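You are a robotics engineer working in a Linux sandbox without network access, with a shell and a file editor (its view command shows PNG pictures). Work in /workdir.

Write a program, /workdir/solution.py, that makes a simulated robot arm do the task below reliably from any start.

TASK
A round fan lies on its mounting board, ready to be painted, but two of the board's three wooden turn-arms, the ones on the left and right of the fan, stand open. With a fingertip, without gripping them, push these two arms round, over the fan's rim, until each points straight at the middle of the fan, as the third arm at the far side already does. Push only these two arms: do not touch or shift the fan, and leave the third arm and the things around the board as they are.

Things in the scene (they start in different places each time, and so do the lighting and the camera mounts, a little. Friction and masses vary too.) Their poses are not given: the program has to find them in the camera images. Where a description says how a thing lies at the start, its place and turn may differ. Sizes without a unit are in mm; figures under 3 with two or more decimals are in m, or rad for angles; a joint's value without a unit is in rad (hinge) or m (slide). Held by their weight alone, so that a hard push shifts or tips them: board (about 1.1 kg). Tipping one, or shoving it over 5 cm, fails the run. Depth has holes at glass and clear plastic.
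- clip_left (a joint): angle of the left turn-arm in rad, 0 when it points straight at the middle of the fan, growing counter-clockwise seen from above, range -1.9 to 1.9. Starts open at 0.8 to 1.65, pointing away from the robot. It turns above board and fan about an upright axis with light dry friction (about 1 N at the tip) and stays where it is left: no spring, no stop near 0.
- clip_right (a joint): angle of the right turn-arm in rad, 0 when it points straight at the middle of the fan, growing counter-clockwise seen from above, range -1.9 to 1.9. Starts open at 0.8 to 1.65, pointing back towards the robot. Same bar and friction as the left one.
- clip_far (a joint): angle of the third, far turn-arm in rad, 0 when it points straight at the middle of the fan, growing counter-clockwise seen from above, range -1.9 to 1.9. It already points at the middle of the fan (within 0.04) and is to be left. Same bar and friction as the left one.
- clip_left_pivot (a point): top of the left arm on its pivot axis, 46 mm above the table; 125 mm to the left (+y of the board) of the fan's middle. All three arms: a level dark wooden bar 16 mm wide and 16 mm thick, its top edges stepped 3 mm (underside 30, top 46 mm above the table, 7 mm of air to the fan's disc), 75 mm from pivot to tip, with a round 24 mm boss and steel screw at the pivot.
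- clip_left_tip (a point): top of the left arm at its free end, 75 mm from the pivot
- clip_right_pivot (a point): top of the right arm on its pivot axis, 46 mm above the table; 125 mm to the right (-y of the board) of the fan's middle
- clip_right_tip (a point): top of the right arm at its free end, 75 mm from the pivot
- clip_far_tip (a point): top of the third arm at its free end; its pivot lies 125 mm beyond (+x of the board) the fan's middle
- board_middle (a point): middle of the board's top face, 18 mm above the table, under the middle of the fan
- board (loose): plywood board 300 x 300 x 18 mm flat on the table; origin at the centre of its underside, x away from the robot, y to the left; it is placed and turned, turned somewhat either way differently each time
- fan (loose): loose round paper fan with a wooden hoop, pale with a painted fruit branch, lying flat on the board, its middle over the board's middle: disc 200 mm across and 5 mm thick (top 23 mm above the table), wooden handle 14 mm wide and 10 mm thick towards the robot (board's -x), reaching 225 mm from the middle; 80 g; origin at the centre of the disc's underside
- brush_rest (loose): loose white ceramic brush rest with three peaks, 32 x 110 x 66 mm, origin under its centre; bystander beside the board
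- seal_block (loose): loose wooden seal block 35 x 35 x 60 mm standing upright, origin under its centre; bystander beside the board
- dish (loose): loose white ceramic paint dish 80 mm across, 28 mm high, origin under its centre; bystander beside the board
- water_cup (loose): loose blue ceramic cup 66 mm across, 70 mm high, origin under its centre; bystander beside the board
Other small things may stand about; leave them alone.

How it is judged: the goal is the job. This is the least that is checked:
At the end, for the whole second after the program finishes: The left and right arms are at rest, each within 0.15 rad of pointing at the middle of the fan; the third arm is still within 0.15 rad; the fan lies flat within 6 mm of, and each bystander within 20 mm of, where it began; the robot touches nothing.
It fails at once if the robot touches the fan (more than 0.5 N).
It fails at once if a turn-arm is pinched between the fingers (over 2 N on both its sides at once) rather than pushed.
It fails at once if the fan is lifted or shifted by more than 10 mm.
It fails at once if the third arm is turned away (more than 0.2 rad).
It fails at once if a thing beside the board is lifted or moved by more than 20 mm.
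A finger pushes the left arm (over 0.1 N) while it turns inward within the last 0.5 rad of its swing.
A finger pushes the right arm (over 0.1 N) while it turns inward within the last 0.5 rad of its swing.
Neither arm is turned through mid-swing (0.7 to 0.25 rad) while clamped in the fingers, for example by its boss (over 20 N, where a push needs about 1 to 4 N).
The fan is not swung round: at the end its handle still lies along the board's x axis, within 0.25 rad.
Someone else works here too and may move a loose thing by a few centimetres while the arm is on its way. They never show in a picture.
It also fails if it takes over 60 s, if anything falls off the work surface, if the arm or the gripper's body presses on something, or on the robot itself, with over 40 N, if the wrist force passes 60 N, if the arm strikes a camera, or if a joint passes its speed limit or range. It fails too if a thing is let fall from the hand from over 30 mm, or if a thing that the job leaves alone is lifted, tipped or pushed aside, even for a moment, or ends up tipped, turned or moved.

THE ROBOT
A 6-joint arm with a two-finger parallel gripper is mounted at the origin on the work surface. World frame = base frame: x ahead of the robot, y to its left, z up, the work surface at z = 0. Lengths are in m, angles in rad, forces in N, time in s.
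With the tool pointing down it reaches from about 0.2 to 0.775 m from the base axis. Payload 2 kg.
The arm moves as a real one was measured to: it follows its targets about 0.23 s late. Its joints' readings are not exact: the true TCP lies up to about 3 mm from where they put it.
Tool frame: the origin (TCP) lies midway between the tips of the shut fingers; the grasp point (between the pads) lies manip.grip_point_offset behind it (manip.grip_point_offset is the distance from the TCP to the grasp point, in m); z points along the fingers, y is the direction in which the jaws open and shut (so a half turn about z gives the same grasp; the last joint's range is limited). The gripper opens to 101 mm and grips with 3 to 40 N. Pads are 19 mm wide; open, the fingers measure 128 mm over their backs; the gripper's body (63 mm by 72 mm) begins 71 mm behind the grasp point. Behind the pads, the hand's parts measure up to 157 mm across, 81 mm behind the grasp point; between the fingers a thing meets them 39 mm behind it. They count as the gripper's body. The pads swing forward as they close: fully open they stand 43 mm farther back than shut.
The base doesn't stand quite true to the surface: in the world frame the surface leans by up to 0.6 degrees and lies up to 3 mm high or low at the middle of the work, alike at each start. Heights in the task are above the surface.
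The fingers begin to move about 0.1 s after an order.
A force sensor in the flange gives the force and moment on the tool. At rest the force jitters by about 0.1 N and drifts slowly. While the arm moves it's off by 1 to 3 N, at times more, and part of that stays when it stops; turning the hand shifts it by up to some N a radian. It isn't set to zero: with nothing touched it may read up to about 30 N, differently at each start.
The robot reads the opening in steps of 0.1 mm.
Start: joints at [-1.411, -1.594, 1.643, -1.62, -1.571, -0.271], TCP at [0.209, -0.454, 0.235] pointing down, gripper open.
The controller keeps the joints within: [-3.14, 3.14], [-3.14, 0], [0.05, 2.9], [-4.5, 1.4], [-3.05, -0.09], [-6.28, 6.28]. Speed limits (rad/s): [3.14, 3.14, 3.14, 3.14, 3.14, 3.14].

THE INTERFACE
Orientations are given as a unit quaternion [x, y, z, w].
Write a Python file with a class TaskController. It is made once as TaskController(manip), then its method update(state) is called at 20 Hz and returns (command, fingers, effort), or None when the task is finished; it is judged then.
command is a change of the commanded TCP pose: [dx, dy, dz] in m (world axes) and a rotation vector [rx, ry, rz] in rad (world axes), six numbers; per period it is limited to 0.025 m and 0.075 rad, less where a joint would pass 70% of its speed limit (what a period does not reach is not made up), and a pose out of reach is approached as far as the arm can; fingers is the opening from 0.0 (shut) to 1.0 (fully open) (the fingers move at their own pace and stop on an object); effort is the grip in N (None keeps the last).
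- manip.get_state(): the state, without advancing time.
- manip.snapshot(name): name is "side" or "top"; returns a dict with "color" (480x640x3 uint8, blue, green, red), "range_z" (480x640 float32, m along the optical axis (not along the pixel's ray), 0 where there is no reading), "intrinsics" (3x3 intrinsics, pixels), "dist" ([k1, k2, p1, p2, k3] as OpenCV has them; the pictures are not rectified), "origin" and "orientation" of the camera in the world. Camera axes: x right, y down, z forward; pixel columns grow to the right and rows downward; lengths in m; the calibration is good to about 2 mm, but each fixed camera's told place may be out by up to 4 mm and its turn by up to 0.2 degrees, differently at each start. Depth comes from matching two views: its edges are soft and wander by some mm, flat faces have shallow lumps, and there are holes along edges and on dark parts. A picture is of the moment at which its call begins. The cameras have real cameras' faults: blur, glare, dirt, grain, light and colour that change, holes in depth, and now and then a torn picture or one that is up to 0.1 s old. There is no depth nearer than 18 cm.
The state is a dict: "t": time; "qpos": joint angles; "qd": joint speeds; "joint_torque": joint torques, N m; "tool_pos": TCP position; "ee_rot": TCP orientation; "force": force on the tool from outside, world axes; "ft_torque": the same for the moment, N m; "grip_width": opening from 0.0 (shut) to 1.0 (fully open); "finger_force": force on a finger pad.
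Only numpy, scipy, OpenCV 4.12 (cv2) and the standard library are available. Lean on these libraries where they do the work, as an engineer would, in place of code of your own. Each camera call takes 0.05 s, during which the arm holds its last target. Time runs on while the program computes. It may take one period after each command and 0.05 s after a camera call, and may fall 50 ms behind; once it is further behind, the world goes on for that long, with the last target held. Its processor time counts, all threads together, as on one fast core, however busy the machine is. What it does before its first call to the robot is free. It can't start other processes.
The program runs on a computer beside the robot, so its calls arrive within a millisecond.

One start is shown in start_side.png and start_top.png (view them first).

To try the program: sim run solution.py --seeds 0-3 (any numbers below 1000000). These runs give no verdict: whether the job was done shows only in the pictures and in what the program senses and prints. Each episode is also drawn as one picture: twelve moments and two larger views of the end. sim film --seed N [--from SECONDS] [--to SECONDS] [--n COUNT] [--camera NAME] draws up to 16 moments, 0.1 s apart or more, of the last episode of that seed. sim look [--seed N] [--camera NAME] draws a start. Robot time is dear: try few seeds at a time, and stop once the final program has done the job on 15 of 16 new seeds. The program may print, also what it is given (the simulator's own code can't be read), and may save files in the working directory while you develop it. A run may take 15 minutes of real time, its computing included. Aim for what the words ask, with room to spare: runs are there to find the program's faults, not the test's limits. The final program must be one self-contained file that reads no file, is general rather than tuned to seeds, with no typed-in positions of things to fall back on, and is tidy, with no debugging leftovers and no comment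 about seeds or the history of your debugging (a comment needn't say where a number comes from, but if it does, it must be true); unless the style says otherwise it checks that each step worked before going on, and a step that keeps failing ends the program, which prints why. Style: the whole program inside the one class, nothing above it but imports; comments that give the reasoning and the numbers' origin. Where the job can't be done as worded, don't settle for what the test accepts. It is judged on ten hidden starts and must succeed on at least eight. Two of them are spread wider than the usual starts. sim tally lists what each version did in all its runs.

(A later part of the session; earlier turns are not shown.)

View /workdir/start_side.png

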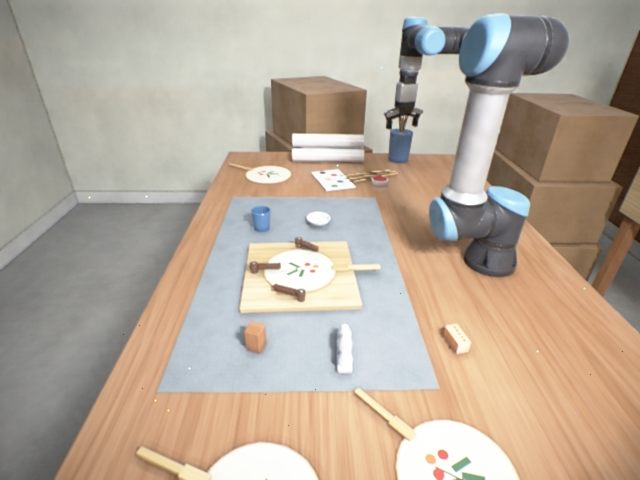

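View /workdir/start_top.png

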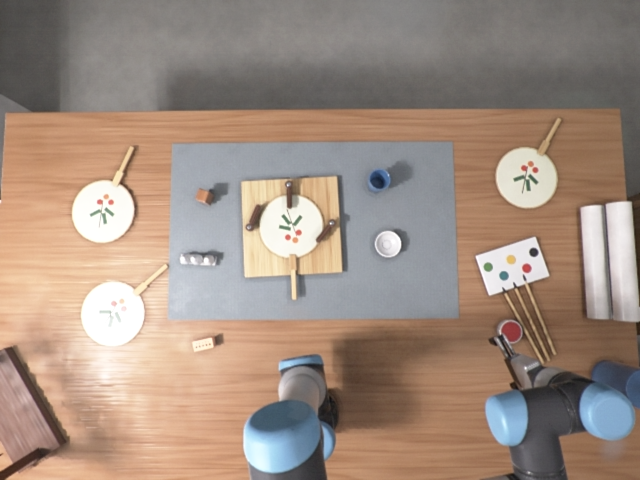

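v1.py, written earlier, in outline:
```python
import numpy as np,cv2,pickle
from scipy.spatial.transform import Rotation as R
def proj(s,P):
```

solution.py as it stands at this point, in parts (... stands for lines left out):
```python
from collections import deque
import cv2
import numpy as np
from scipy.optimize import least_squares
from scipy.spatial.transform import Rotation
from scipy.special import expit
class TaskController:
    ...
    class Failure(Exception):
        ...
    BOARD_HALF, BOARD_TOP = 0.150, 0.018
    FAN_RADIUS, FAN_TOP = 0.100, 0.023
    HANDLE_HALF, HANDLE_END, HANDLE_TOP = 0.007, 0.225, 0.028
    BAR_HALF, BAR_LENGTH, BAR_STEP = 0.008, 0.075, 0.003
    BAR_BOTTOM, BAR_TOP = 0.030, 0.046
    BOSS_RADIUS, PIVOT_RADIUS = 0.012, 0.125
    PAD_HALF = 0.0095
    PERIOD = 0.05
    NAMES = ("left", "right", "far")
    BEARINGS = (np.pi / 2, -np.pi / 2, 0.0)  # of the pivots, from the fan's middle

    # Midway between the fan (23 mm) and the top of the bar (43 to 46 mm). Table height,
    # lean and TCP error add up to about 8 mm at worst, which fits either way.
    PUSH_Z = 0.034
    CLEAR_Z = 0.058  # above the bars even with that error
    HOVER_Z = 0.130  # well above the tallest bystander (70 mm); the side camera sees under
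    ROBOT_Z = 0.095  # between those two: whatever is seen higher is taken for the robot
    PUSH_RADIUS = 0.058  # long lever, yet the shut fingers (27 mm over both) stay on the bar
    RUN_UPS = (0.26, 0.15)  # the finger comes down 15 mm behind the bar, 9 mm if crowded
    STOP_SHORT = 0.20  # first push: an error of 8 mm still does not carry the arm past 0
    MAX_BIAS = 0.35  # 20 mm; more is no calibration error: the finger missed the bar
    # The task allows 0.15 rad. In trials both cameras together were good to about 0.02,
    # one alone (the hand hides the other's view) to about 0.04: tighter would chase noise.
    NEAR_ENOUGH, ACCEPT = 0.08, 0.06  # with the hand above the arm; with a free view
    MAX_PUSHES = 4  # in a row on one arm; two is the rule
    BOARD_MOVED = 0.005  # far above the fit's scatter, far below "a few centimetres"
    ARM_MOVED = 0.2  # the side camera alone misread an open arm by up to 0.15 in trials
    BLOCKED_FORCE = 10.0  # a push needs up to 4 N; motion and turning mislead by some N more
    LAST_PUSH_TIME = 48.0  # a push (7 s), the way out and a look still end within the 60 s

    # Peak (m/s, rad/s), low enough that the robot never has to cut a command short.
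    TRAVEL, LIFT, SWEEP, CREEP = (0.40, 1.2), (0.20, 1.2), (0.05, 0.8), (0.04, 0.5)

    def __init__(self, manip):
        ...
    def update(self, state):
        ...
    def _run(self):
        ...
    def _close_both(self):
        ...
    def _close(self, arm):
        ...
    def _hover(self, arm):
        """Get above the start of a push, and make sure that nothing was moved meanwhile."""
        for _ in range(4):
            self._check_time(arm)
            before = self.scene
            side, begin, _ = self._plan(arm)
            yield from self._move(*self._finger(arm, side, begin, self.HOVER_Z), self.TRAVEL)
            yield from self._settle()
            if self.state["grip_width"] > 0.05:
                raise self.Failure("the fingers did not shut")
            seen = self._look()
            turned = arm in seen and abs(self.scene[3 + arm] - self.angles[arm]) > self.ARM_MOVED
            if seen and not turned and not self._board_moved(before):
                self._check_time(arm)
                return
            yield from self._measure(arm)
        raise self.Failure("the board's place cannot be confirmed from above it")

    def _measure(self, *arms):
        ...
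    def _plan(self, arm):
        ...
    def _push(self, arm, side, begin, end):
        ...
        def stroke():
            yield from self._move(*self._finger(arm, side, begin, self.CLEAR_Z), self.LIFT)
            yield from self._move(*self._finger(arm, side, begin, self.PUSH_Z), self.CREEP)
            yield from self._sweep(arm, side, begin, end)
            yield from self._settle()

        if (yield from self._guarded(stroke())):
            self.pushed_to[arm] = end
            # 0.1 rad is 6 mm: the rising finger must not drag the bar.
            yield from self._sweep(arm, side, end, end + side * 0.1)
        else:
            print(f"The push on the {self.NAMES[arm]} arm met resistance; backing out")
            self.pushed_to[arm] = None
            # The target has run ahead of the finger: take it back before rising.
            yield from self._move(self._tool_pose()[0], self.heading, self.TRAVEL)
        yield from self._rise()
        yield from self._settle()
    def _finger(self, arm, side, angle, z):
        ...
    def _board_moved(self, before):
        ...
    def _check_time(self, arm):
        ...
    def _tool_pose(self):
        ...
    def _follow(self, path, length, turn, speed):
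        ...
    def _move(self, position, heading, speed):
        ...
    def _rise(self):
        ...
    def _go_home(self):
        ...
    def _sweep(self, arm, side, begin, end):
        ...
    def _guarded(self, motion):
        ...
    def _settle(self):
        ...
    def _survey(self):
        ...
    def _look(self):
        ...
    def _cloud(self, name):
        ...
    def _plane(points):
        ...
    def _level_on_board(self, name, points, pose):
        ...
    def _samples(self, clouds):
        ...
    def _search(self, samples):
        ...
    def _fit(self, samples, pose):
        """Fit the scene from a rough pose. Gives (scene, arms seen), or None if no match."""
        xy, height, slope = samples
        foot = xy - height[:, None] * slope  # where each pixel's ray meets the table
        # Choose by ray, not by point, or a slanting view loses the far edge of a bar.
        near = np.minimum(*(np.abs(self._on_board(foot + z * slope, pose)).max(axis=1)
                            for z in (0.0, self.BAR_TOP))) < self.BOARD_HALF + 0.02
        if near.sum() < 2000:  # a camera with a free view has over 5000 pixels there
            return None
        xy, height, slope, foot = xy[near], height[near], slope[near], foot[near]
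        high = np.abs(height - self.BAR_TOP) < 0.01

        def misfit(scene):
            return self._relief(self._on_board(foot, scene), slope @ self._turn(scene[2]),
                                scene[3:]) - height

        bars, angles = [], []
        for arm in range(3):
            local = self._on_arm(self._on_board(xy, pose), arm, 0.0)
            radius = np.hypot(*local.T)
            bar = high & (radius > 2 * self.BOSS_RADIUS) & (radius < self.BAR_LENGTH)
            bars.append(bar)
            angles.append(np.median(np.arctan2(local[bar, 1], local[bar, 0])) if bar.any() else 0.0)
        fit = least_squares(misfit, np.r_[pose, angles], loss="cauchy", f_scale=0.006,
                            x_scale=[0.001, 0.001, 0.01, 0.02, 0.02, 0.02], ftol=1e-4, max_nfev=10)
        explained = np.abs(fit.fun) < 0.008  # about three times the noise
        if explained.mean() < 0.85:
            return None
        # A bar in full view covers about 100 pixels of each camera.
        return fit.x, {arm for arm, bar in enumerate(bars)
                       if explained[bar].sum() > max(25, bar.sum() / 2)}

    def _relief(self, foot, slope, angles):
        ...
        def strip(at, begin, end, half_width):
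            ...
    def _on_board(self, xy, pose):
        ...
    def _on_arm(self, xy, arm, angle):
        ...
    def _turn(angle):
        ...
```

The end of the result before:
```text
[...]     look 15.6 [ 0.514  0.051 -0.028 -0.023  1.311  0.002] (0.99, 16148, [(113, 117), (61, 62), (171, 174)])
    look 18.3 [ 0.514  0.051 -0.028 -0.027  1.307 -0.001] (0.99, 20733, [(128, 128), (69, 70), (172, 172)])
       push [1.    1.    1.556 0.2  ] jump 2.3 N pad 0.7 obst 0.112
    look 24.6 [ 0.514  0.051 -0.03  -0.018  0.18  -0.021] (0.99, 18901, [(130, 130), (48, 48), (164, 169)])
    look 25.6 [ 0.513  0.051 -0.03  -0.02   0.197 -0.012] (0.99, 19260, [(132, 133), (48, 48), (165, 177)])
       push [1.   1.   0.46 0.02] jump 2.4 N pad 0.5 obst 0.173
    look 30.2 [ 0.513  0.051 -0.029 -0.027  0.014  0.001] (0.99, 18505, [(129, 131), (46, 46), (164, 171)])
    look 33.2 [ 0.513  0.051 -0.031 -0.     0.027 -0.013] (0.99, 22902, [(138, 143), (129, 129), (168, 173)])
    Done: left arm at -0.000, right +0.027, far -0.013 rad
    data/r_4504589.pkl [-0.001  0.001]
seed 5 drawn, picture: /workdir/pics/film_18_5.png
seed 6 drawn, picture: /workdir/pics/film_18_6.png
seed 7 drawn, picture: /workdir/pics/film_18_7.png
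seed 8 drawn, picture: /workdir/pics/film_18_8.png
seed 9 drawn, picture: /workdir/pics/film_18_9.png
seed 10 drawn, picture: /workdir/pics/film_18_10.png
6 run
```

```bash
cd /workdir; cat > df.py <<'E'
import sys,pickle,numpy as np,cv2
from v1 import proj
from solution import TaskController as T
ims=[]
for f in sys.argv[1:]:
    d=pickle.load(open(f,'rb'));sc=d['looks'][-1][1];v=[]
    for t,_,sh in(d['looks'][0],d['looks'][-1]):
        ss=[x for n,x in sh if n=='top'];im=np.median([x['color'] for x in ss],0).astype('u1')
        X,Y=np.meshgrid(np.linspace(.27,-.27,351),np.linspace(.37,-.37,481),indexing='ij')
        xy=np.dstack([X,Y])@T._turn(sc[2]).T+sc[:2]-d['shifts']['top']
        v.append(cv2.remap(im,proj(ss[0],np.dstack([xy,X*0+.043])),None,cv2.INTER_CUBIC))
    df=np.clip(128+2*(v[1]/v[1].mean((0,1))*v[0].mean((0,1))-v[0]),0,255).astype('u1')
    cv2.line(v[1],(0,175),(481,175),(0,255,0));ims.append(np.hstack([v[1],df]))
cv2.imwrite('a0.png',np.vstack([np.hstack(ims[i:i+2]) for i in range(0,len(ims),2)]))
E
python3 df.py data/r_{4244719,4522362,4132774,4440986,4227930,4504589}.pkl
```

View /workdir/a0.png

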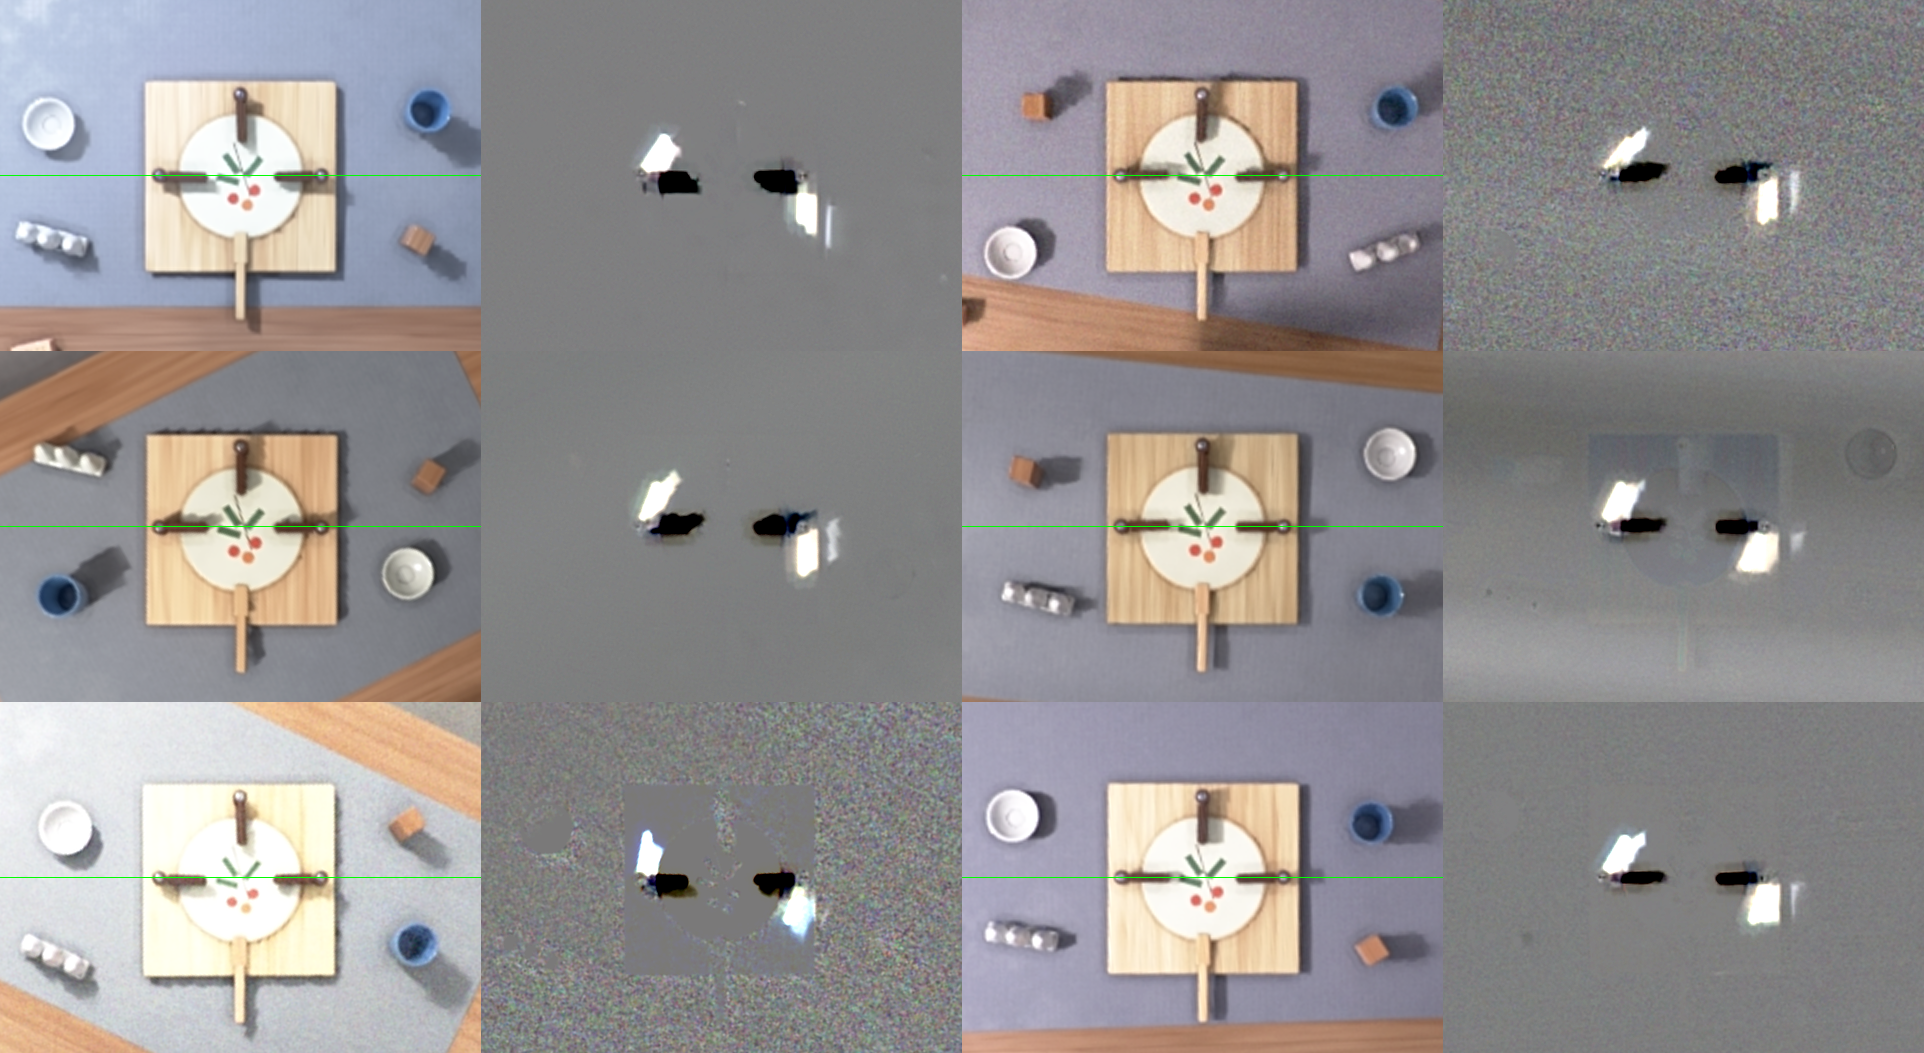

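```bash
cd /workdir; python3 - <<'E'
s=open('solution.py').read()
def r(a,b):
    global s
    assert a in s,a
    s=s.replace(a,b)
r("""            if seen and not turned and not self._board_moved(before):
                self._check_time(arm)
                return
            yield from self._measure(arm)
""","""            if turned or not seen:
                yield from self._go_home()
                yield from self._measure(arm)
            elif not self._board_moved(before):
                self._check_time(arm)
                return
""")
r("""end + side * 0.1)
""","""end + side * 0.1)
            yield from self._rise()
            yield from self._settle()
""")
r("""self.TRAVEL)
        yield from self._rise()
        yield from self._settle()
""","""self.TRAVEL)
            yield from self._rise()
            yield from self._go_home()  # whatever happened needs a look with a free view
""")
r("by up to 0.15 in trials","by up to 0.16 in trials")
r("covers about 100 pixels of each camera","covered at least 40 pixels of a camera in trials")
r("max(25, bar","max(20, bar")
r("    ROBOT_Z = 0.095  # between those two: whatever is seen higher is taken for the robot","    ROBOT_Z = 0.095  # between bystanders and hand: what is seen higher is taken for the robot")
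r("; the side camera sees under\n","; frees the side view\n")
open('solution.py','w').write(s)
E
cat solution.py; sim run solution.py --seeds 100-107
```

```text
from collections import deque

import cv2
import numpy as np
from scipy.optimize import least_squares
from scipy.spatial.transform import Rotation
from scipy.special import expit


class TaskController:
    """Pushes the left and right turn-arms over the fan with the shut fingertips.

    A model of the board is fitted to the depth of both cameras (colour suffers more
    from shadow, glare and dirt). The arms have no stop, and cameras and robot disagree
    by some mm, so each arm is pushed most of the way, measured, and pushed on by what
    is left. Its angle is measured against the board, where those errors cancel.

    A "scene" is [board x, y, yaw, left, right, far arm angle]. Units: m, rad, N, s.
    """

    class Failure(Exception):
        """A step did not work and the job cannot go on."""

    # Sizes and heights above the table, from the task description.
    BOARD_HALF, BOARD_TOP = 0.150, 0.018
    FAN_RADIUS, FAN_TOP = 0.100, 0.023
    HANDLE_HALF, HANDLE_END, HANDLE_TOP = 0.007, 0.225, 0.028
    BAR_HALF, BAR_LENGTH, BAR_STEP = 0.008, 0.075, 0.003
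    BAR_BOTTOM, BAR_TOP = 0.030, 0.046
    BOSS_RADIUS, PIVOT_RADIUS = 0.012, 0.125
    PAD_HALF = 0.0095
    PERIOD = 0.05
    NAMES = ("left", "right", "far")
    BEARINGS = (np.pi / 2, -np.pi / 2, 0.0)  # of the pivots, from the fan's middle

    # Midway between the fan (23 mm) and the top of the bar (43 to 46 mm). Table height,
    # lean and TCP error add up to about 8 mm at worst, which fits either way.
    PUSH_Z = 0.034
    CLEAR_Z = 0.058  # above the bars even with that error
    HOVER_Z = 0.130  # well above the tallest bystander (70 mm); frees the side view
    ROBOT_Z = 0.095  # between bystanders and hand: what is seen higher is taken for the robot
    PUSH_RADIUS = 0.058  # long lever, yet the shut fingers (27 mm over both) stay on the bar
    RUN_UPS = (0.26, 0.15)  # the finger comes down 15 mm behind the bar, 9 mm if crowded
    STOP_SHORT = 0.20  # first push: an error of 8 mm still does not carry the arm past 0
    MAX_BIAS = 0.35  # 20 mm; more is no calibration error: the finger missed the bar
    # The task allows 0.15 rad. In trials both cameras together were good to about 0.02,
    # one alone (the hand hides the other's view) to about 0.04: tighter would chase noise.
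    NEAR_ENOUGH, ACCEPT = 0.08, 0.06  # with the hand above the arm; with a free view
    MAX_PUSHES = 4  # in a row on one arm; two is the rule
    BOARD_MOVED = 0.005  # far above the fit's scatter, far below "a few centimetres"
    ARM_MOVED = 0.2  # the side camera alone misread an open arm by up to 0.16 in trials
    BLOCKED_FORCE = 10.0  # a push needs up to 4 N; motion and turning mislead by some N more
    LAST_PUSH_TIME = 48.0  # a push (7 s), the way out and a look still end within the 60 s

    # Peak (m/s, rad/s), low enough that the robot never has to cut a command short.
    TRAVEL, LIFT, SWEEP, CREEP = (0.40, 1.2), (0.20, 1.2), (0.05, 0.8), (0.04, 0.5)

    def __init__(self, manip):
        self.manip = manip
        self.state = None
        self.position = self.heading = None  # the commanded pose; the tool always points down
        self.rays = {}
        self.planes = {}  # per camera: the table as it sees it, z = [x, y, 1] @ plane
        self.shifts = {"top": np.zeros(2), "side": np.zeros(2)}
        self.scene = None  # as last seen
        self.obstacles = None  # xy of raised points beside the board
        self.home = None  # where the robot started: from there it hides nothing
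        self.angles = [None, None]  # per arm: the angle that pushes are planned from
        self.pushed_to = [None, None]  # per arm: the angle its last push was commanded to
        self.job = self._run()

    def update(self, state):
        self.state = state
        command = next(self.job, None)
        # The fingers stay lightly shut, so that nothing can get between them.
        return None if command is None else (command, 0.0, 10.0)

    # ------------------------------------------------------------------ the job

    def _run(self):
        """Generator of one command per period; ends clear of the board even on failure."""
        self.position, self.heading = self._tool_pose()
        self.home = self.position
        try:
            yield from self._close_both()
        except self.Failure as failure:
            print(f"Stopped: {failure}")
            yield from self._rise()

    def _close_both(self):
        self._survey()
        yield from self._measure(0, 1)
        todo = [0, 1]  # left first: the way home then leads past the right arm
        while todo:  # _check_time ends this if an arm never comes right
            for arm in todo:
                yield from self._close(arm)
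            yield from self._go_home()
            yield from self._measure(0, 1)
            todo = [arm for arm in (0, 1) if abs(self.angles[arm]) > self.ACCEPT]
        print("Done: left arm at {:+.3f}, right {:+.3f}, far {:+.3f} rad".format(*self.scene[3:]))

    def _close(self, arm):
        """Push and measure one arm until it points at the middle of the fan."""
        for _ in range(self.MAX_PUSHES):
            yield from self._hover(arm)
            yield from self._push(arm, *self._plan(arm))
            yield from self._measure(arm)
            if abs(self.angles[arm]) < self.NEAR_ENOUGH:
                return
        raise self.Failure(f"the {self.NAMES[arm]} arm is still at {self.angles[arm]:+.2f} rad "
                           f"after {self.MAX_PUSHES} pushes")

    def _hover(self, arm):
        """Get above the start of a push, and make sure that nothing was moved meanwhile."""
        for _ in range(4):
            self._check_time(arm)
            before = self.scene
            side, begin, _ = self._plan(arm)
            yield from self._move(*self._finger(arm, side, begin, self.HOVER_Z), self.TRAVEL)
            yield from self._settle()
            if self.state["grip_width"] > 0.05:
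                raise self.Failure("the fingers did not shut")
            seen = self._look()
            turned = arm in seen and abs(self.scene[3 + arm] - self.angles[arm]) > self.ARM_MOVED
            if turned or not seen:
                yield from self._go_home()
                yield from self._measure(arm)
            elif not self._board_moved(before):
                self._check_time(arm)
                return
        raise self.Failure("the board's place cannot be confirmed from above it")

    def _measure(self, *arms):
        """Take these arms' angles, getting out of the way if they cannot be seen."""
        for attempt in range(3):
            if attempt:
                yield from self._go_home()
            if self._look() >= set(arms):
                for arm in arms:
                    self.angles[arm] = self.scene[3 + arm]
                return
        names = " and ".join(self.NAMES[arm] for arm in arms)
        raise self.Failure(f"the board with its {names} arm cannot be made out")

    def _plan(self, arm):
        """The next push: side of the bar (-1 after an overshoot), first and last angle."""
        angle, pushed_to = self.angles[arm], self.pushed_to[arm]
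        side = 1.0 if angle > 0 else -1.0
        if pushed_to is not None and abs(pushed_to - angle) < self.MAX_BIAS:
            # The last push showed by how much commanded and true angles differ.
            end = bias = pushed_to - angle
        else:
            end, bias = side * min(self.STOP_SHORT, abs(angle) / 2), 0.0
        for run_up in self.RUN_UPS:
            begin = angle + bias + side * run_up
            position, heading = self._finger(arm, side, begin, self.PUSH_Z)
            local = (self.obstacles - position[:2]) @ self._turn(heading)
            # The fingers' outline with a margin; a few stray depth pixels are no obstacle.
            if np.all(np.abs(local) < (0.018, 0.035), axis=1).sum() < 5:
                return side, begin, end
        raise self.Failure(f"no room for the finger beside the {self.NAMES[arm]} arm")

    def _push(self, arm, side, begin, end):
        """Down beside the bar, round its pivot, off the bar and up again."""
        def stroke():
            yield from self._move(*self._finger(arm, side, begin, self.CLEAR_Z), self.LIFT)
            yield from self._move(*self._finger(arm, side, begin, self.PUSH_Z), self.CREEP)
            yield from self._sweep(arm, side, begin, end)
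            yield from self._settle()

        if (yield from self._guarded(stroke())):
            self.pushed_to[arm] = end
            # 0.1 rad is 6 mm: the rising finger must not drag the bar.
            yield from self._sweep(arm, side, end, end + side * 0.1)
            yield from self._rise()
            yield from self._settle()
        else:
            print(f"The push on the {self.NAMES[arm]} arm met resistance; backing out")
            self.pushed_to[arm] = None
            # The target has run ahead of the finger: take it back before rising.
            yield from self._move(self._tool_pose()[0], self.heading, self.TRAVEL)
            yield from self._rise()
            yield from self._go_home()  # whatever happened needs a look with a free view

    def _finger(self, arm, side, angle, z):
        """Tool pose with the edges of both pads flat against the bar at this angle.

        The hand turns with the bar, so nothing slides, and the pads' width is known.
        """
        bearing = self.scene[2] + self.BEARINGS[arm]
        pivot = self.scene[:2] + self.PIVOT_RADIUS * self._turn(bearing)[:, 0]
        offset = self.PUSH_RADIUS, side * (self.BAR_HALF + self.PAD_HALF)
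        xy = pivot + self._turn(bearing + np.pi + angle) @ offset
        # The bars are a half turn apart, so one heading serves both. Of its two
        # equivalents, this is the one near the hand's heading at the start.
        return np.r_[xy, z], self.scene[2] + angle - np.pi

    def _board_moved(self, before):
        change = self.scene[:3] - before[:3]
        return np.hypot(*change[:2]) + abs(change[2]) * self.PIVOT_RADIUS > self.BOARD_MOVED

    def _check_time(self, arm):
        if self.manip.get_state()["t"] > self.LAST_PUSH_TIME:
            raise self.Failure(f"no time for another push; the {self.NAMES[arm]} arm is at "
                               f"{self.scene[3 + arm]:+.2f} rad")

    # ------------------------------------------------------------------ motion

    def _tool_pose(self):
        heading = Rotation.from_quat(self.state["ee_rot"]).as_euler("xyz")[2]
        return np.array(self.state["tool_pos"]), heading

    def _follow(self, path, length, turn, speed):
        """Command path(0..1), easing in and out (the peak speed is pi/2 of the mean)."""
        duration = np.pi / 2 * max(length / speed[0], turn / speed[1])
        steps = int(duration / self.PERIOD) + 1
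        for step in range(1, steps + 1):
            position, heading = path((1 - np.cos(np.pi * step / steps)) / 2)
            command = np.r_[position - self.position, 0.0, 0.0, heading - self.heading]
            self.position, self.heading = position, heading
            yield command

    def _move(self, position, heading, speed):
        """Straight line. Headings are never wrapped, so the wrist cannot wind up."""
        origin, first = self.position, self.heading
        shift, turn = position - origin, heading - first
        return self._follow(lambda s: (origin + s * shift, first + s * turn),
                            np.linalg.norm(shift), abs(turn), speed)

    def _rise(self):
        above = np.r_[self.position[:2], max(self.position[2], self.HOVER_Z)]
        return self._move(above, self.heading, self.LIFT)

    def _go_home(self):
        yield from self._move(self.home, self.heading, self.TRAVEL)
        yield from self._settle()

    def _sweep(self, arm, side, begin, end):
        """Arc about the arm's pivot at pushing height."""
        turn = end - begin
        return self._follow(lambda s: self._finger(arm, side, begin + s * turn, self.PUSH_Z),
                            abs(turn) * self.PUSH_RADIUS, abs(turn), self.SWEEP)

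    def _guarded(self, motion):
        """Run a motion, breaking it off (False) if the force jumps.

        The sensor's offset shifts as the hand turns, more in world axes at some starts
        and more in tool axes at others. A collision shows in both, and within 0.3 s.
        """
        forces = deque(maxlen=round(0.3 / self.PERIOD) + 1)
        for command in motion:
            yield command
            force = self.state["force"]
            in_tool = Rotation.from_quat(self.state["ee_rot"]).inv().apply(force)
            forces.append(np.array([force, in_tool]))
            if np.linalg.norm(forces[-1] - forces[0], axis=1).min() > self.BLOCKED_FORCE:
                return False
        return True

    def _settle(self):
        """Wait for the robot, which runs 0.23 s late, to get within 1 mm of its target."""
        for _ in range(int(2.0 / self.PERIOD)):
            miss = np.linalg.norm(self.state["tool_pos"] - self.position)
            if miss < 0.001:
                return
            yield np.zeros(6)
        raise self.Failure(f"the robot stays {miss * 1000:.0f} mm off its target")

    # ------------------------------------------------------------------ perception

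    def _survey(self):
        """First look, with a free view: find the board and bring the cameras to agree."""
        for _ in range(3):
            clouds = {name: self._cloud(name) for name in self.shifts}
            for name, (points, _) in clouds.items():
                self.planes[name] = self._plane(points[::20])  # most of it is table
            pose = self._search(self._samples(clouds))
            fits = {}
            for name, cloud in clouds.items():
                self._level_on_board(name, cloud[0], pose)
                fits[name] = self._fit(self._samples({name: cloud}), pose)
            if all(fits.values()):
                # Their mounting errors are independent, so the mean is the better guess.
                self.scene = np.mean([scene for scene, _ in fits.values()], axis=0)
                for name, (scene, _) in fits.items():
                    self.shifts[name] = self.scene[:2] - scene[:2]
                return
        raise self.Failure("the board was not found in the pictures")

    def _look(self):
        """Update the scene from both cameras together. Gives the set of arms seen."""
        samples = self._samples({name: self._cloud(name) for name in self.shifts})
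        before = self.scene
        self.scene, seen = self._fit(samples, before[:3]) or (before, set())
        if not seen or self._board_moved(before):
            # The old pose was a poor start for the fit: search afresh.
            self.scene = before
            self.scene, seen = self._fit(samples, self._search(samples)) or (before, set())
        if self._board_moved(before):
            self.pushed_to = [None, None]
        xy, height, _ = samples
        beside = np.abs(self._on_board(xy, self.scene)).max(axis=1) > self.BOARD_HALF + 0.01
        self.obstacles = xy[beside & (height > self.PUSH_Z - 0.005)]
        return seen

    def _cloud(self, name):
        """World points near the table, and their rays' slopes d(xy)/dz."""
        shots = [self.manip.snapshot(name) for _ in range(3)]
        shot = shots[0]
        if name not in self.rays:
            rows, columns = np.indices(shot["range_z"].shape, np.float32)
            pixels = np.stack([columns, rows], axis=-1).reshape(-1, 1, 2)
            flat = cv2.undistortPoints(pixels, shot["intrinsics"], shot["dist"])[:, 0]
            rays = Rotation.from_quat(shot["orientation"]).apply(np.c_[flat, np.ones(len(flat))])
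            self.rays[name] = rays.reshape(*rows.shape, 3)
        rays = self.rays[name]
        # The median of three outvotes a torn or stale picture and passing holes.
        depth = np.median([each["range_z"] for each in shots], axis=0)
        points = shot["origin"] + rays * depth[..., None]
        x, y, z = np.moveaxis(points, -1, 0)
        # Soft depth edges smear the robot's outline down to the table; cut a rim with it.
        robot = cv2.dilate(((z > self.ROBOT_Z) & (depth > 0)).astype(np.uint8), np.ones((7, 7)))
        # Keep what is ahead of the base and within reach plus a board's width; no floor.
        keep = (depth > 0) & (robot == 0) & (z > -0.03) & (x > 0.1) & (np.hypot(x, y) < 1.05)
        return points[keep], rays[keep, :2] / rays[keep, 2:]

    @staticmethod
    def _plane(points):
        """Robust plane through the points; 3 mm is about the noise of the depth."""
        basis = np.c_[points[:, :2], np.ones(len(points))]
        return least_squares(lambda plane: basis @ plane - points[:, 2], np.zeros(3),
                             jac=lambda _: basis.copy(), loss="cauchy", f_scale=0.003).x

    def _level_on_board(self, name, points, pose):
        """Refit a camera's table plane where it matters, from the board's and fan's tops."""
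        local = self._on_board(points[:, :2], pose)
        inside = np.abs(local).max(axis=1) < self.BOARD_HALF - 0.01
        if inside.any():
            top = np.where(np.hypot(*local.T) < self.FAN_RADIUS, self.FAN_TOP, self.BOARD_TOP)
            self.planes[name] = self._plane(np.c_[points[:, :2], points[:, 2] - top][inside])

    def _samples(self, clouds):
        """The clouds, corrected and joined: xy, height above the table, ray slope."""
        parts = []
        for name, (points, slope) in clouds.items():
            xy, plane = points[:, :2], self.planes[name]
            parts.append((xy + self.shifts[name], points[:, 2] - xy @ plane[:2] - plane[2], slope))
        return [np.concatenate(column) for column in zip(*parts)]

    def _search(self, samples):
        """Rough board pose: the best raised 300 mm square with bare table round it."""
        xy, height, _ = samples
        cell, border, span = 0.005, 0.03, 52  # span: cells out to the template's corner
        edges = np.arange(-0.1, 1.15, cell), np.arange(-1.0, 1.0, cell)
        votes = np.histogram2d(*xy.T, edges, weights=np.sign(height - self.BOARD_TOP / 2))[0]
        raised = np.sign(votes).astype(np.float32)  # 0 where hidden
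        grid = np.moveaxis(np.mgrid[-span:span + 1, -span:span + 1], 0, -1) * cell
        matches = []
        for yaw in np.arange(0, np.pi / 2, 0.05):
            out = np.abs(grid @ self._turn(yaw)).max(axis=-1) - self.BOARD_HALF
            template = (-np.sign(out) * (out < border)).astype(np.float32)
            _, score, _, (j, i) = cv2.minMaxLoc(cv2.matchTemplate(raised, template, cv2.TM_CCORR))
            matches.append((score, edges[0][i + span] + cell / 2, edges[1][j + span] + cell / 2, yaw))
        _, x, y, yaw = max(matches)
        # A square looks the same each quarter turn. Once known, its yaw changes little;
        # at first, the side without a boss is the one facing the robot.
        yaws = yaw + np.arange(-2, 2) * np.pi / 2
        if self.scene is not None:
            return np.array([x, y, yaws[np.argmin(np.abs(yaws - self.scene[2]))]])
        high = xy[height > (self.BAR_BOTTOM + self.BAR_TOP) / 2]
        near_sides = [(x, y) - self.PIVOT_RADIUS * self._turn(each)[:, 0] for each in yaws]
        counts = [np.sum(np.hypot(*(high - spot).T) < 2 * self.BOSS_RADIUS) for spot in near_sides]
        return np.array([x, y, yaws[np.argmin(counts)]])

    def _fit(self, samples, pose):
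        """Fit the scene from a rough pose. Gives (scene, arms seen), or None if no match."""
        xy, height, slope = samples
        foot = xy - height[:, None] * slope  # where each pixel's ray meets the table
        # Choose by ray, not by point, or a slanting view loses the far edge of a bar.
        near = np.minimum(*(np.abs(self._on_board(foot + z * slope, pose)).max(axis=1)
                            for z in (0.0, self.BAR_TOP))) < self.BOARD_HALF + 0.02
        if near.sum() < 2000:  # a camera with a free view has over 5000 pixels there
            return None
        xy, height, slope, foot = xy[near], height[near], slope[near], foot[near]
        high = np.abs(height - self.BAR_TOP) < 0.01

        def misfit(scene):
            return self._relief(self._on_board(foot, scene), slope @ self._turn(scene[2]),
                                scene[3:]) - height

        bars, angles = [], []
        for arm in range(3):
            local = self._on_arm(self._on_board(xy, pose), arm, 0.0)
            radius = np.hypot(*local.T)
            bar = high & (radius > 2 * self.BOSS_RADIUS) & (radius < self.BAR_LENGTH)
            bars.append(bar)
            angles.append(np.median(np.arctan2(local[bar, 1], local[bar, 0])) if bar.any() else 0.0)
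        fit = least_squares(misfit, np.r_[pose, angles], loss="cauchy", f_scale=0.006,
                            x_scale=[0.001, 0.001, 0.01, 0.02, 0.02, 0.02], ftol=1e-4, max_nfev=10)
        explained = np.abs(fit.fun) < 0.008  # about three times the noise
        if explained.mean() < 0.85:
            return None
        # A bar in full view covered at least 40 pixels of a camera in trials.
        return fit.x, {arm for arm, bar in enumerate(bars)
                       if explained[bar].sum() > max(20, bar.sum() / 2)}

    def _relief(self, foot, slope, angles):
        """Height at which each ray (in the board's frame) meets the model.

        The model is a stack of flat layers. Going down, `gap` is the nearest the ray has
        come to anything so far; edges are softened by 2 mm, much as the cameras' are.
        """
        def strip(at, begin, end, half_width):
            return np.maximum(np.maximum(begin - at[:, 0], at[:, 0] - end),
                              np.abs(at[:, 1]) - half_width)

        levels = (self.BAR_TOP, self.BAR_TOP - self.BAR_STEP, self.BAR_BOTTOM + 0.006,
                  self.BAR_BOTTOM, self.FAN_TOP, self.BOARD_TOP, self.BOARD_TOP / 2, 0.0)
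        gap, height = np.full(len(foot), np.inf), 0.0
        for top, bottom in zip(levels, levels[1:]):
            z = (top + bottom) / 2
            at = foot + z * slope
            gaps = [gap]
            if z > self.FAN_TOP:
                half_width = self.BAR_HALF - (self.BAR_STEP if top == self.BAR_TOP else 0.0)
                for arm, angle in enumerate(angles):
                    local = self._on_arm(at, arm, angle)
                    gaps.append(cv2.magnitude(*local.T).ravel() - self.BOSS_RADIUS)
                    if z > self.BAR_BOTTOM:
                        gaps.append(strip(local, 0.0, self.BAR_LENGTH, half_width))
            elif z > self.BOARD_TOP:
                gaps.append(cv2.magnitude(*at.T).ravel() - self.FAN_RADIUS)
            else:
                gaps.append(strip(at, -self.BOARD_HALF, self.BOARD_HALF, self.BOARD_HALF))
            if self.BOARD_TOP < z < self.HANDLE_TOP:
                gaps.append(strip(at, -self.HANDLE_END, -self.FAN_RADIUS, self.HANDLE_HALF))
            gap = np.minimum.reduce(gaps)
            height = height + (top - bottom) * expit(-gap / 0.002)
        return height

    def _on_board(self, xy, pose):
        """World xy in the board's frame."""
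        return (xy - pose[:2]) @ self._turn(pose[2])

    def _on_arm(self, xy, arm, angle):
        """Board xy in an arm's frame: origin at the pivot, x towards the tip."""
        bearing = self.BEARINGS[arm]
        pivot = self.PIVOT_RADIUS * self._turn(bearing)[:, 0]
        return (xy - pivot) @ self._turn(bearing + np.pi + angle)

    @staticmethod
    def _turn(angle):
        return np.array([[np.cos(angle), -np.sin(angle)], [np.sin(angle), np.cos(angle)]])
seed 100: ran (43.64 s, 1.79 s of it while the program computed)
  peaks (forces smoothed over 0.04 s; joint_speed as a share of its limit): {'wrist_N': 1.9, 'joint_speed': 0.48}
  printed:
    Done: left arm at +0.059, right +0.042, far -0.016 rad
seed 101: ran (36.04 s, 2.09 s of it while the program computed)
  peaks (forces smoothed over 0.04 s; joint_speed as a share of its limit): {'wrist_N': 1.98, 'joint_speed': 0.46}
  printed:
    Done: left arm at +0.011, right -0.035, far +0.034 rad
seed 102: ran (32.49 s, 1.49 s of it while the program computed)
  peaks (forces smoothed over 0.04 s; joint_speed as a share of its limit): {'wrist_N': 1.91, 'joint_speed': 0.54}
  printed:
    Done: left arm at -0.025, right +0.034, far -0.016 rad
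seed 103: ran (32.15 s, 1.55 s of it while the program computed)
  peaks (forces smoothed over 0.04 s; joint_speed as a share of its limit): {'wrist_N': 2.11, 'joint_speed': 0.5}
  printed:
    Done: left arm at -0.020, right -0.013, far -0.042 rad
seed 104: ran (34.63 s, 2.03 s of it while the program computed)
  peaks (forces smoothed over 0.04 s; joint_speed as a share of its limit): {'wrist_N': 2.27, 'joint_speed': 0.48}
  printed:
    Done: left arm at -0.013, right -0.000, far +0.003 rad
seed 105: ran (35.74 s, 1.89 s of it while the program computed)
  peaks (forces smoothed over 0.04 s; joint_speed as a share of its limit): {'wrist_N': 2.36, 'joint_speed': 0.47}
  printed:
    Done: left arm at +0.006, right +0.027, far -0.012 rad
seed 106: ran (35.1 s, 2.05 s of it while the program computed)
  peaks (forces smoothed over 0.04 s; joint_speed as a share of its limit): {'wrist_N': 2.55, 'joint_speed': 0.49}
  printed:
    Done: left arm at +0.004, right +0.017, far +0.008 rad
seed 107: ran (33.37 s, 1.57 s of it while the program computed)
  peaks (forces smoothed over 0.04 s; joint_speed as a share of its limit): {'wrist_N': 1.96, 'joint_speed': 0.49}
  printed:
    Done: left arm at +0.021, right -0.024, far -0.022 rad
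seed 100 drawn, picture: /workdir/pics/film_26_100.png
seed 101 drawn, picture: /workdir/pics/film_26_101.png
seed 102 drawn, picture: /workdir/pics/film_26_102.png
seed 103 drawn, picture: /workdir/pics/film_26_103.png
seed 104 drawn, picture: /workdir/pics/film_26_104.png
seed 105 drawn, picture: /workdir/pics/film_26_105.png
seed 106 drawn, picture: /workdir/pics/film_26_106.png
seed 107 drawn, picture: /workdir/pics/film_26_107.png
8 run
```

View /workdir/pics/film_26_100.png

```bash
cd /workdir; sim tally; ls pics
```

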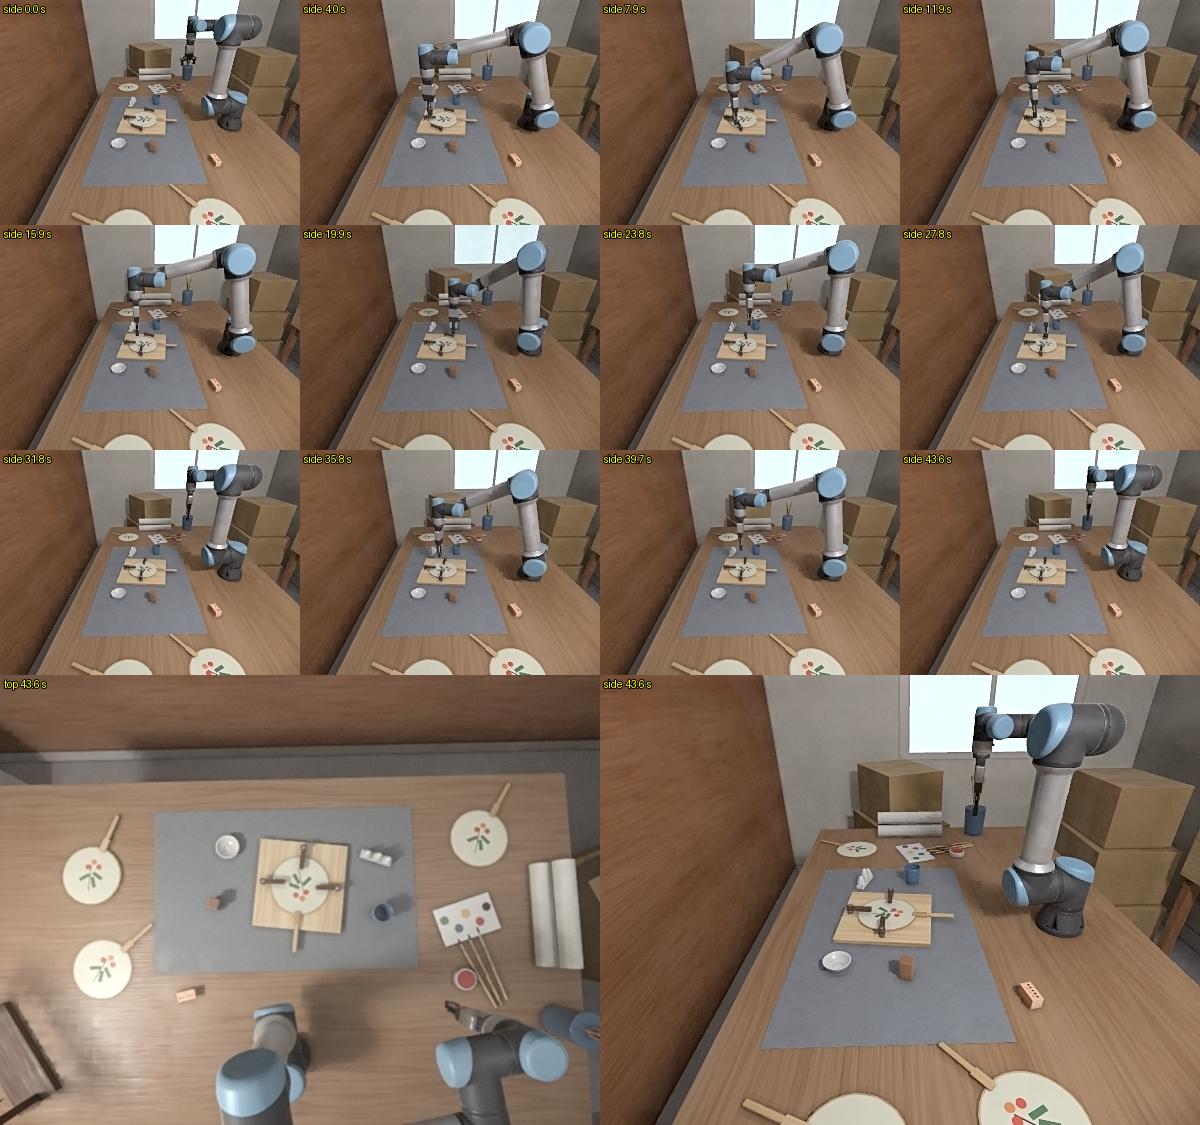

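```text
version 1, grab.py: 6 runs, on seeds 0-5; peak wrist force 0 N, highest fall 0 mm, largest shift of a thing to be left alone 0 mm
version 2, dev.py: 2 runs, on seeds 0-1; peak wrist force 2 N, highest fall 0 mm, largest shift of a thing to be left alone 0 mm
version 3, dev.py: 4 runs, on seeds 2-5; peak wrist force 13 N, highest fall 0 mm, largest shift of a thing to be left alone 0 mm
version 4, dev.py: 6 runs, on seeds 5-10; peak wrist force 2 N, highest fall 0 mm, largest shift of a thing to be left alone 0 mm
version 5, solution.py as it stands: 8 runs, on seeds 100-107; peak wrist force 2 N, highest fall 0 mm, largest shift of a thing to be left alone 0 mm
film_12_2.png
film_12_3.png
film_12_4.png
film_12_5.png
film_18_10.png
film_18_5.png
film_18_6.png
film_18_7.png
film_18_8.png
film_18_9.png
film_26_100.png
film_26_101.png
film_26_102.png
film_26_103.png
film_26_104.png
film_26_105.png
film_26_106.png
film_26_107.png
film_8_0.png
film_8_1.png
```

```bash
cd /workdir; sim run solution.py --seeds 108-115 | grep -v drawn; sim tally | tail -1; python3 - <<'E'
import cv2,glob,numpy as np
ims=[]
for s in range(100,116):
    im=cv2.imread(glob.glob(f'pics/film_*_{s}.png')[0])[795:985,160:420]
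    im=cv2.resize(im,None,fx=1.8,fy=1.8,interpolation=cv2.INTER_CUBIC);cv2.putText(im,str(s),(5,20),0,.7,(0,255,255),2);ims.append(im)
cv2.imwrite('a0.png',np.vstack([np.hstack(ims[i:i+4]) for i in range(0,16,4)]))
E
```

View /workdir/a0.png

```text
seed 108: ran (35.66 s, 1.71 s of it while the program computed)
  peaks (forces smoothed over 0.04 s; joint_speed as a share of its limit): {'wrist_N': 2.51, 'joint_speed': 0.47}
  printed:
    Done: left arm at +0.015, right -0.011, far +0.002 rad
seed 109: ran (35.58 s, 1.97 s of it while the program computed)
  peaks (forces smoothed over 0.04 s; joint_speed as a share of its limit): {'wrist_N': 1.94, 'joint_speed': 0.47}
  printed:
    Done: left arm at +0.037, right -0.017, far -0.003 rad
seed 110: ran (34.64 s, 1.64 s of it while the program computed)
  peaks (forces smoothed over 0.04 s; joint_speed as a share of its limit): {'wrist_N': 2.1, 'joint_speed': 0.47}
  printed:
    Done: left arm at +0.004, right -0.051, far +0.000 rad
seed 111: ran (32.51 s, 1.71 s of it while the program computed)
  peaks (forces smoothed over 0.04 s; joint_speed as a share of its limit): {'wrist_N': 2.02, 'joint_speed': 0.5}
  printed:
    Done: left arm at +0.009, right -0.002, far -0.037 rad
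seed 112: ran (34.45 s, 1.65 s of it while the program computed)
  peaks (forces smoothed over 0.04 s; joint_speed as a share of its limit): {'wrist_N': 2.1, 'joint_speed': 0.49}
  printed:
    Done: left arm at +0.002, right +0.021, far +0.010 rad
seed 113: ran (35.53 s, 1.97 s of it while the program computed)
  peaks (forces smoothed over 0.04 s; joint_speed as a share of its limit): {'wrist_N': 2.11, 'joint_speed': 0.47}
  printed:
    Done: left arm at -0.001, right +0.024, far +0.010 rad
seed 114: ran (32.77 s, 1.62 s of it while the program computed)
  peaks (forces smoothed over 0.04 s; joint_speed as a share of its limit): {'wrist_N': 2.22, 'joint_speed': 0.49}
  printed:
    Done: left arm at +0.005, right +0.053, far -0.021 rad
seed 115: ran (33.4 s, 1.4 s of it while the program computed)
  peaks (forces smoothed over 0.04 s; joint_speed as a share of its limit): {'wrist_N': 2.38, 'joint_speed': 0.46}
  printed:
    Done: left arm at -0.033, right +0.002, far -0.022 rad
8 run
version 5, solution.py as it stands: 16 runs, on seeds 100-115; peak wrist force 2 N, highest fall 0 mm, largest shift of a thing to be left alone 0 mm
```

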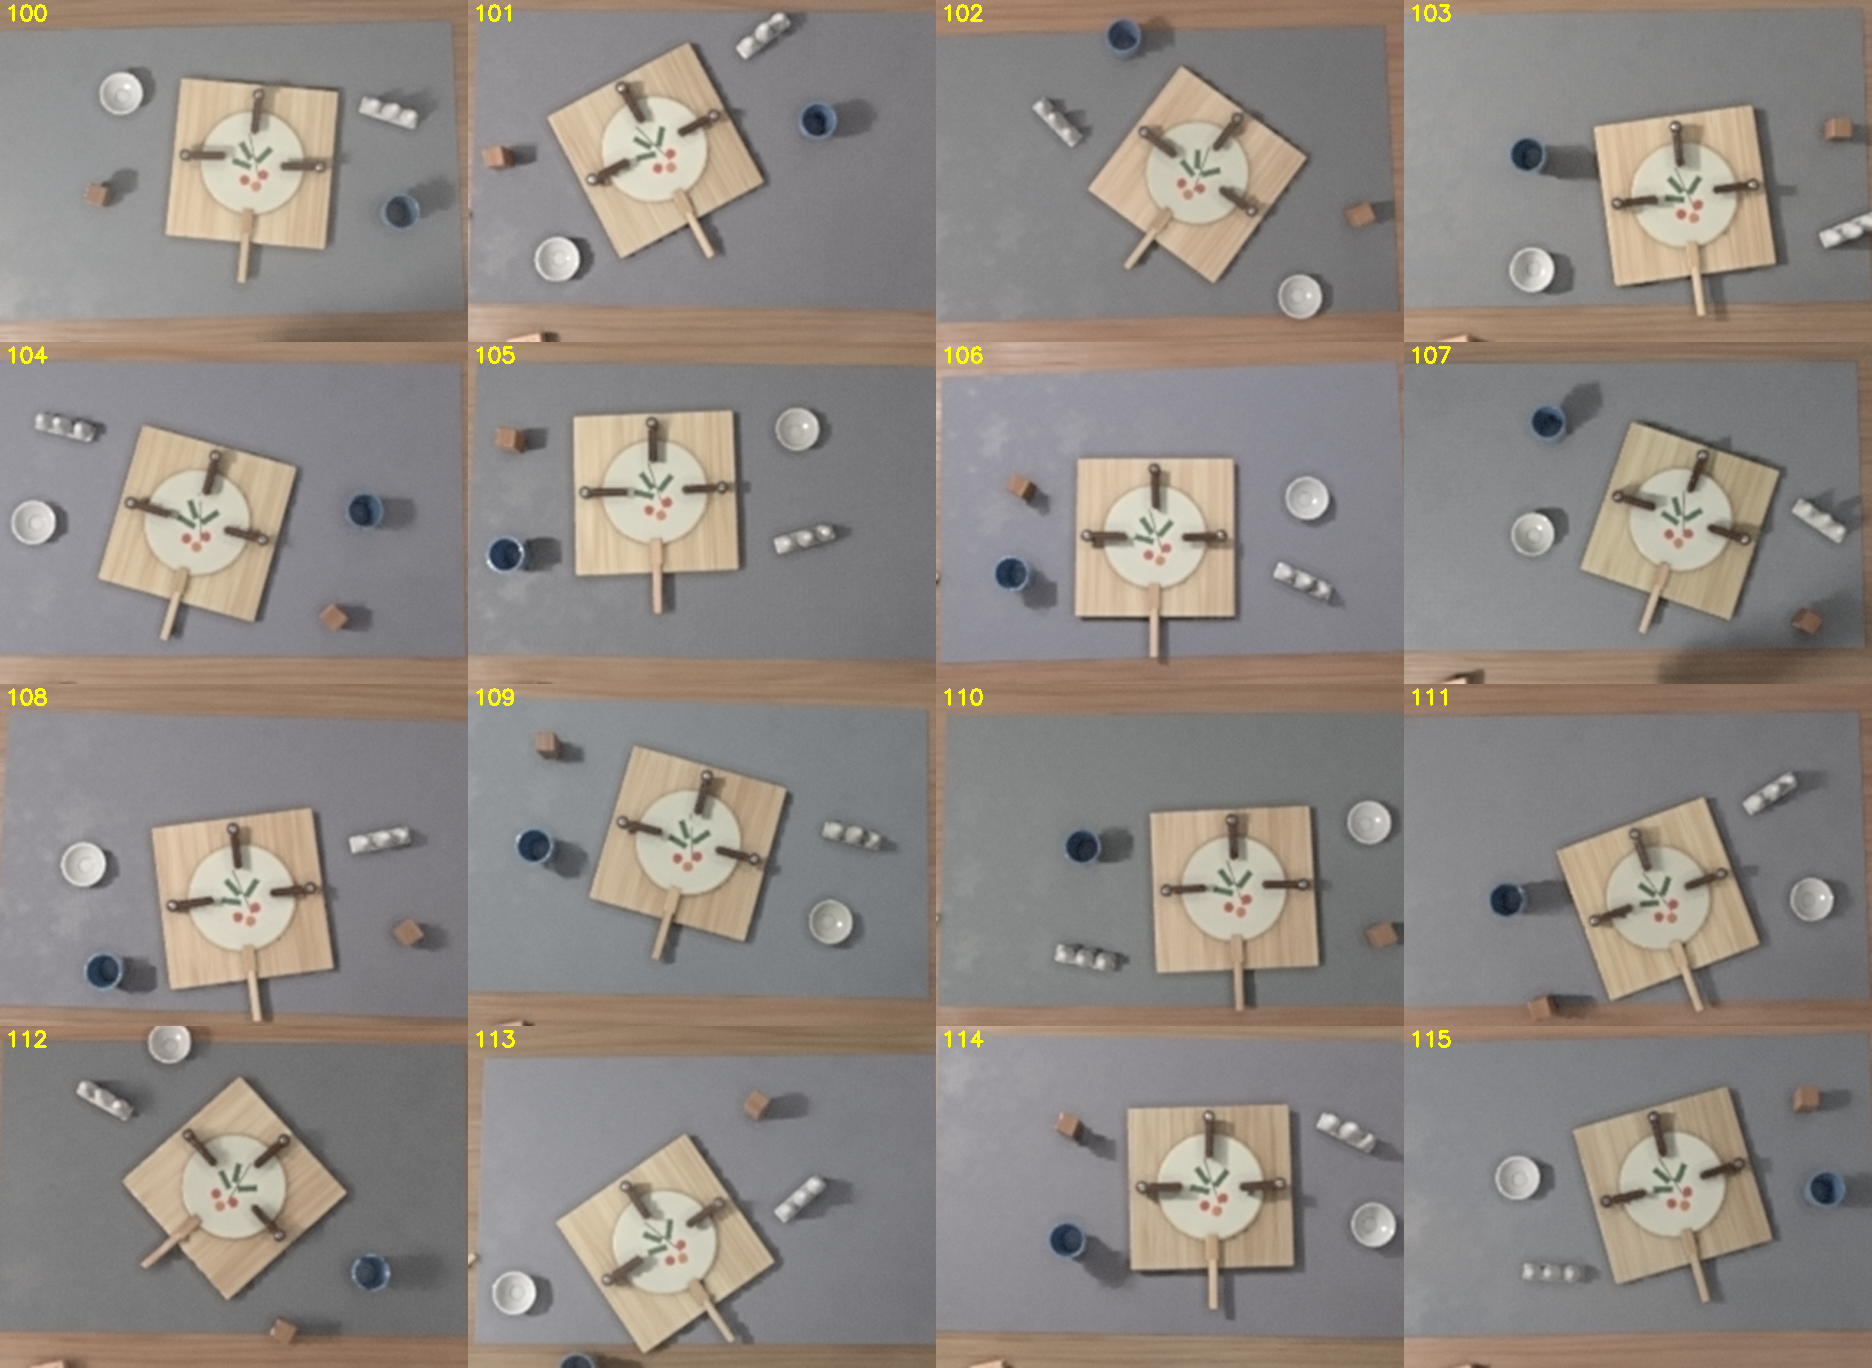

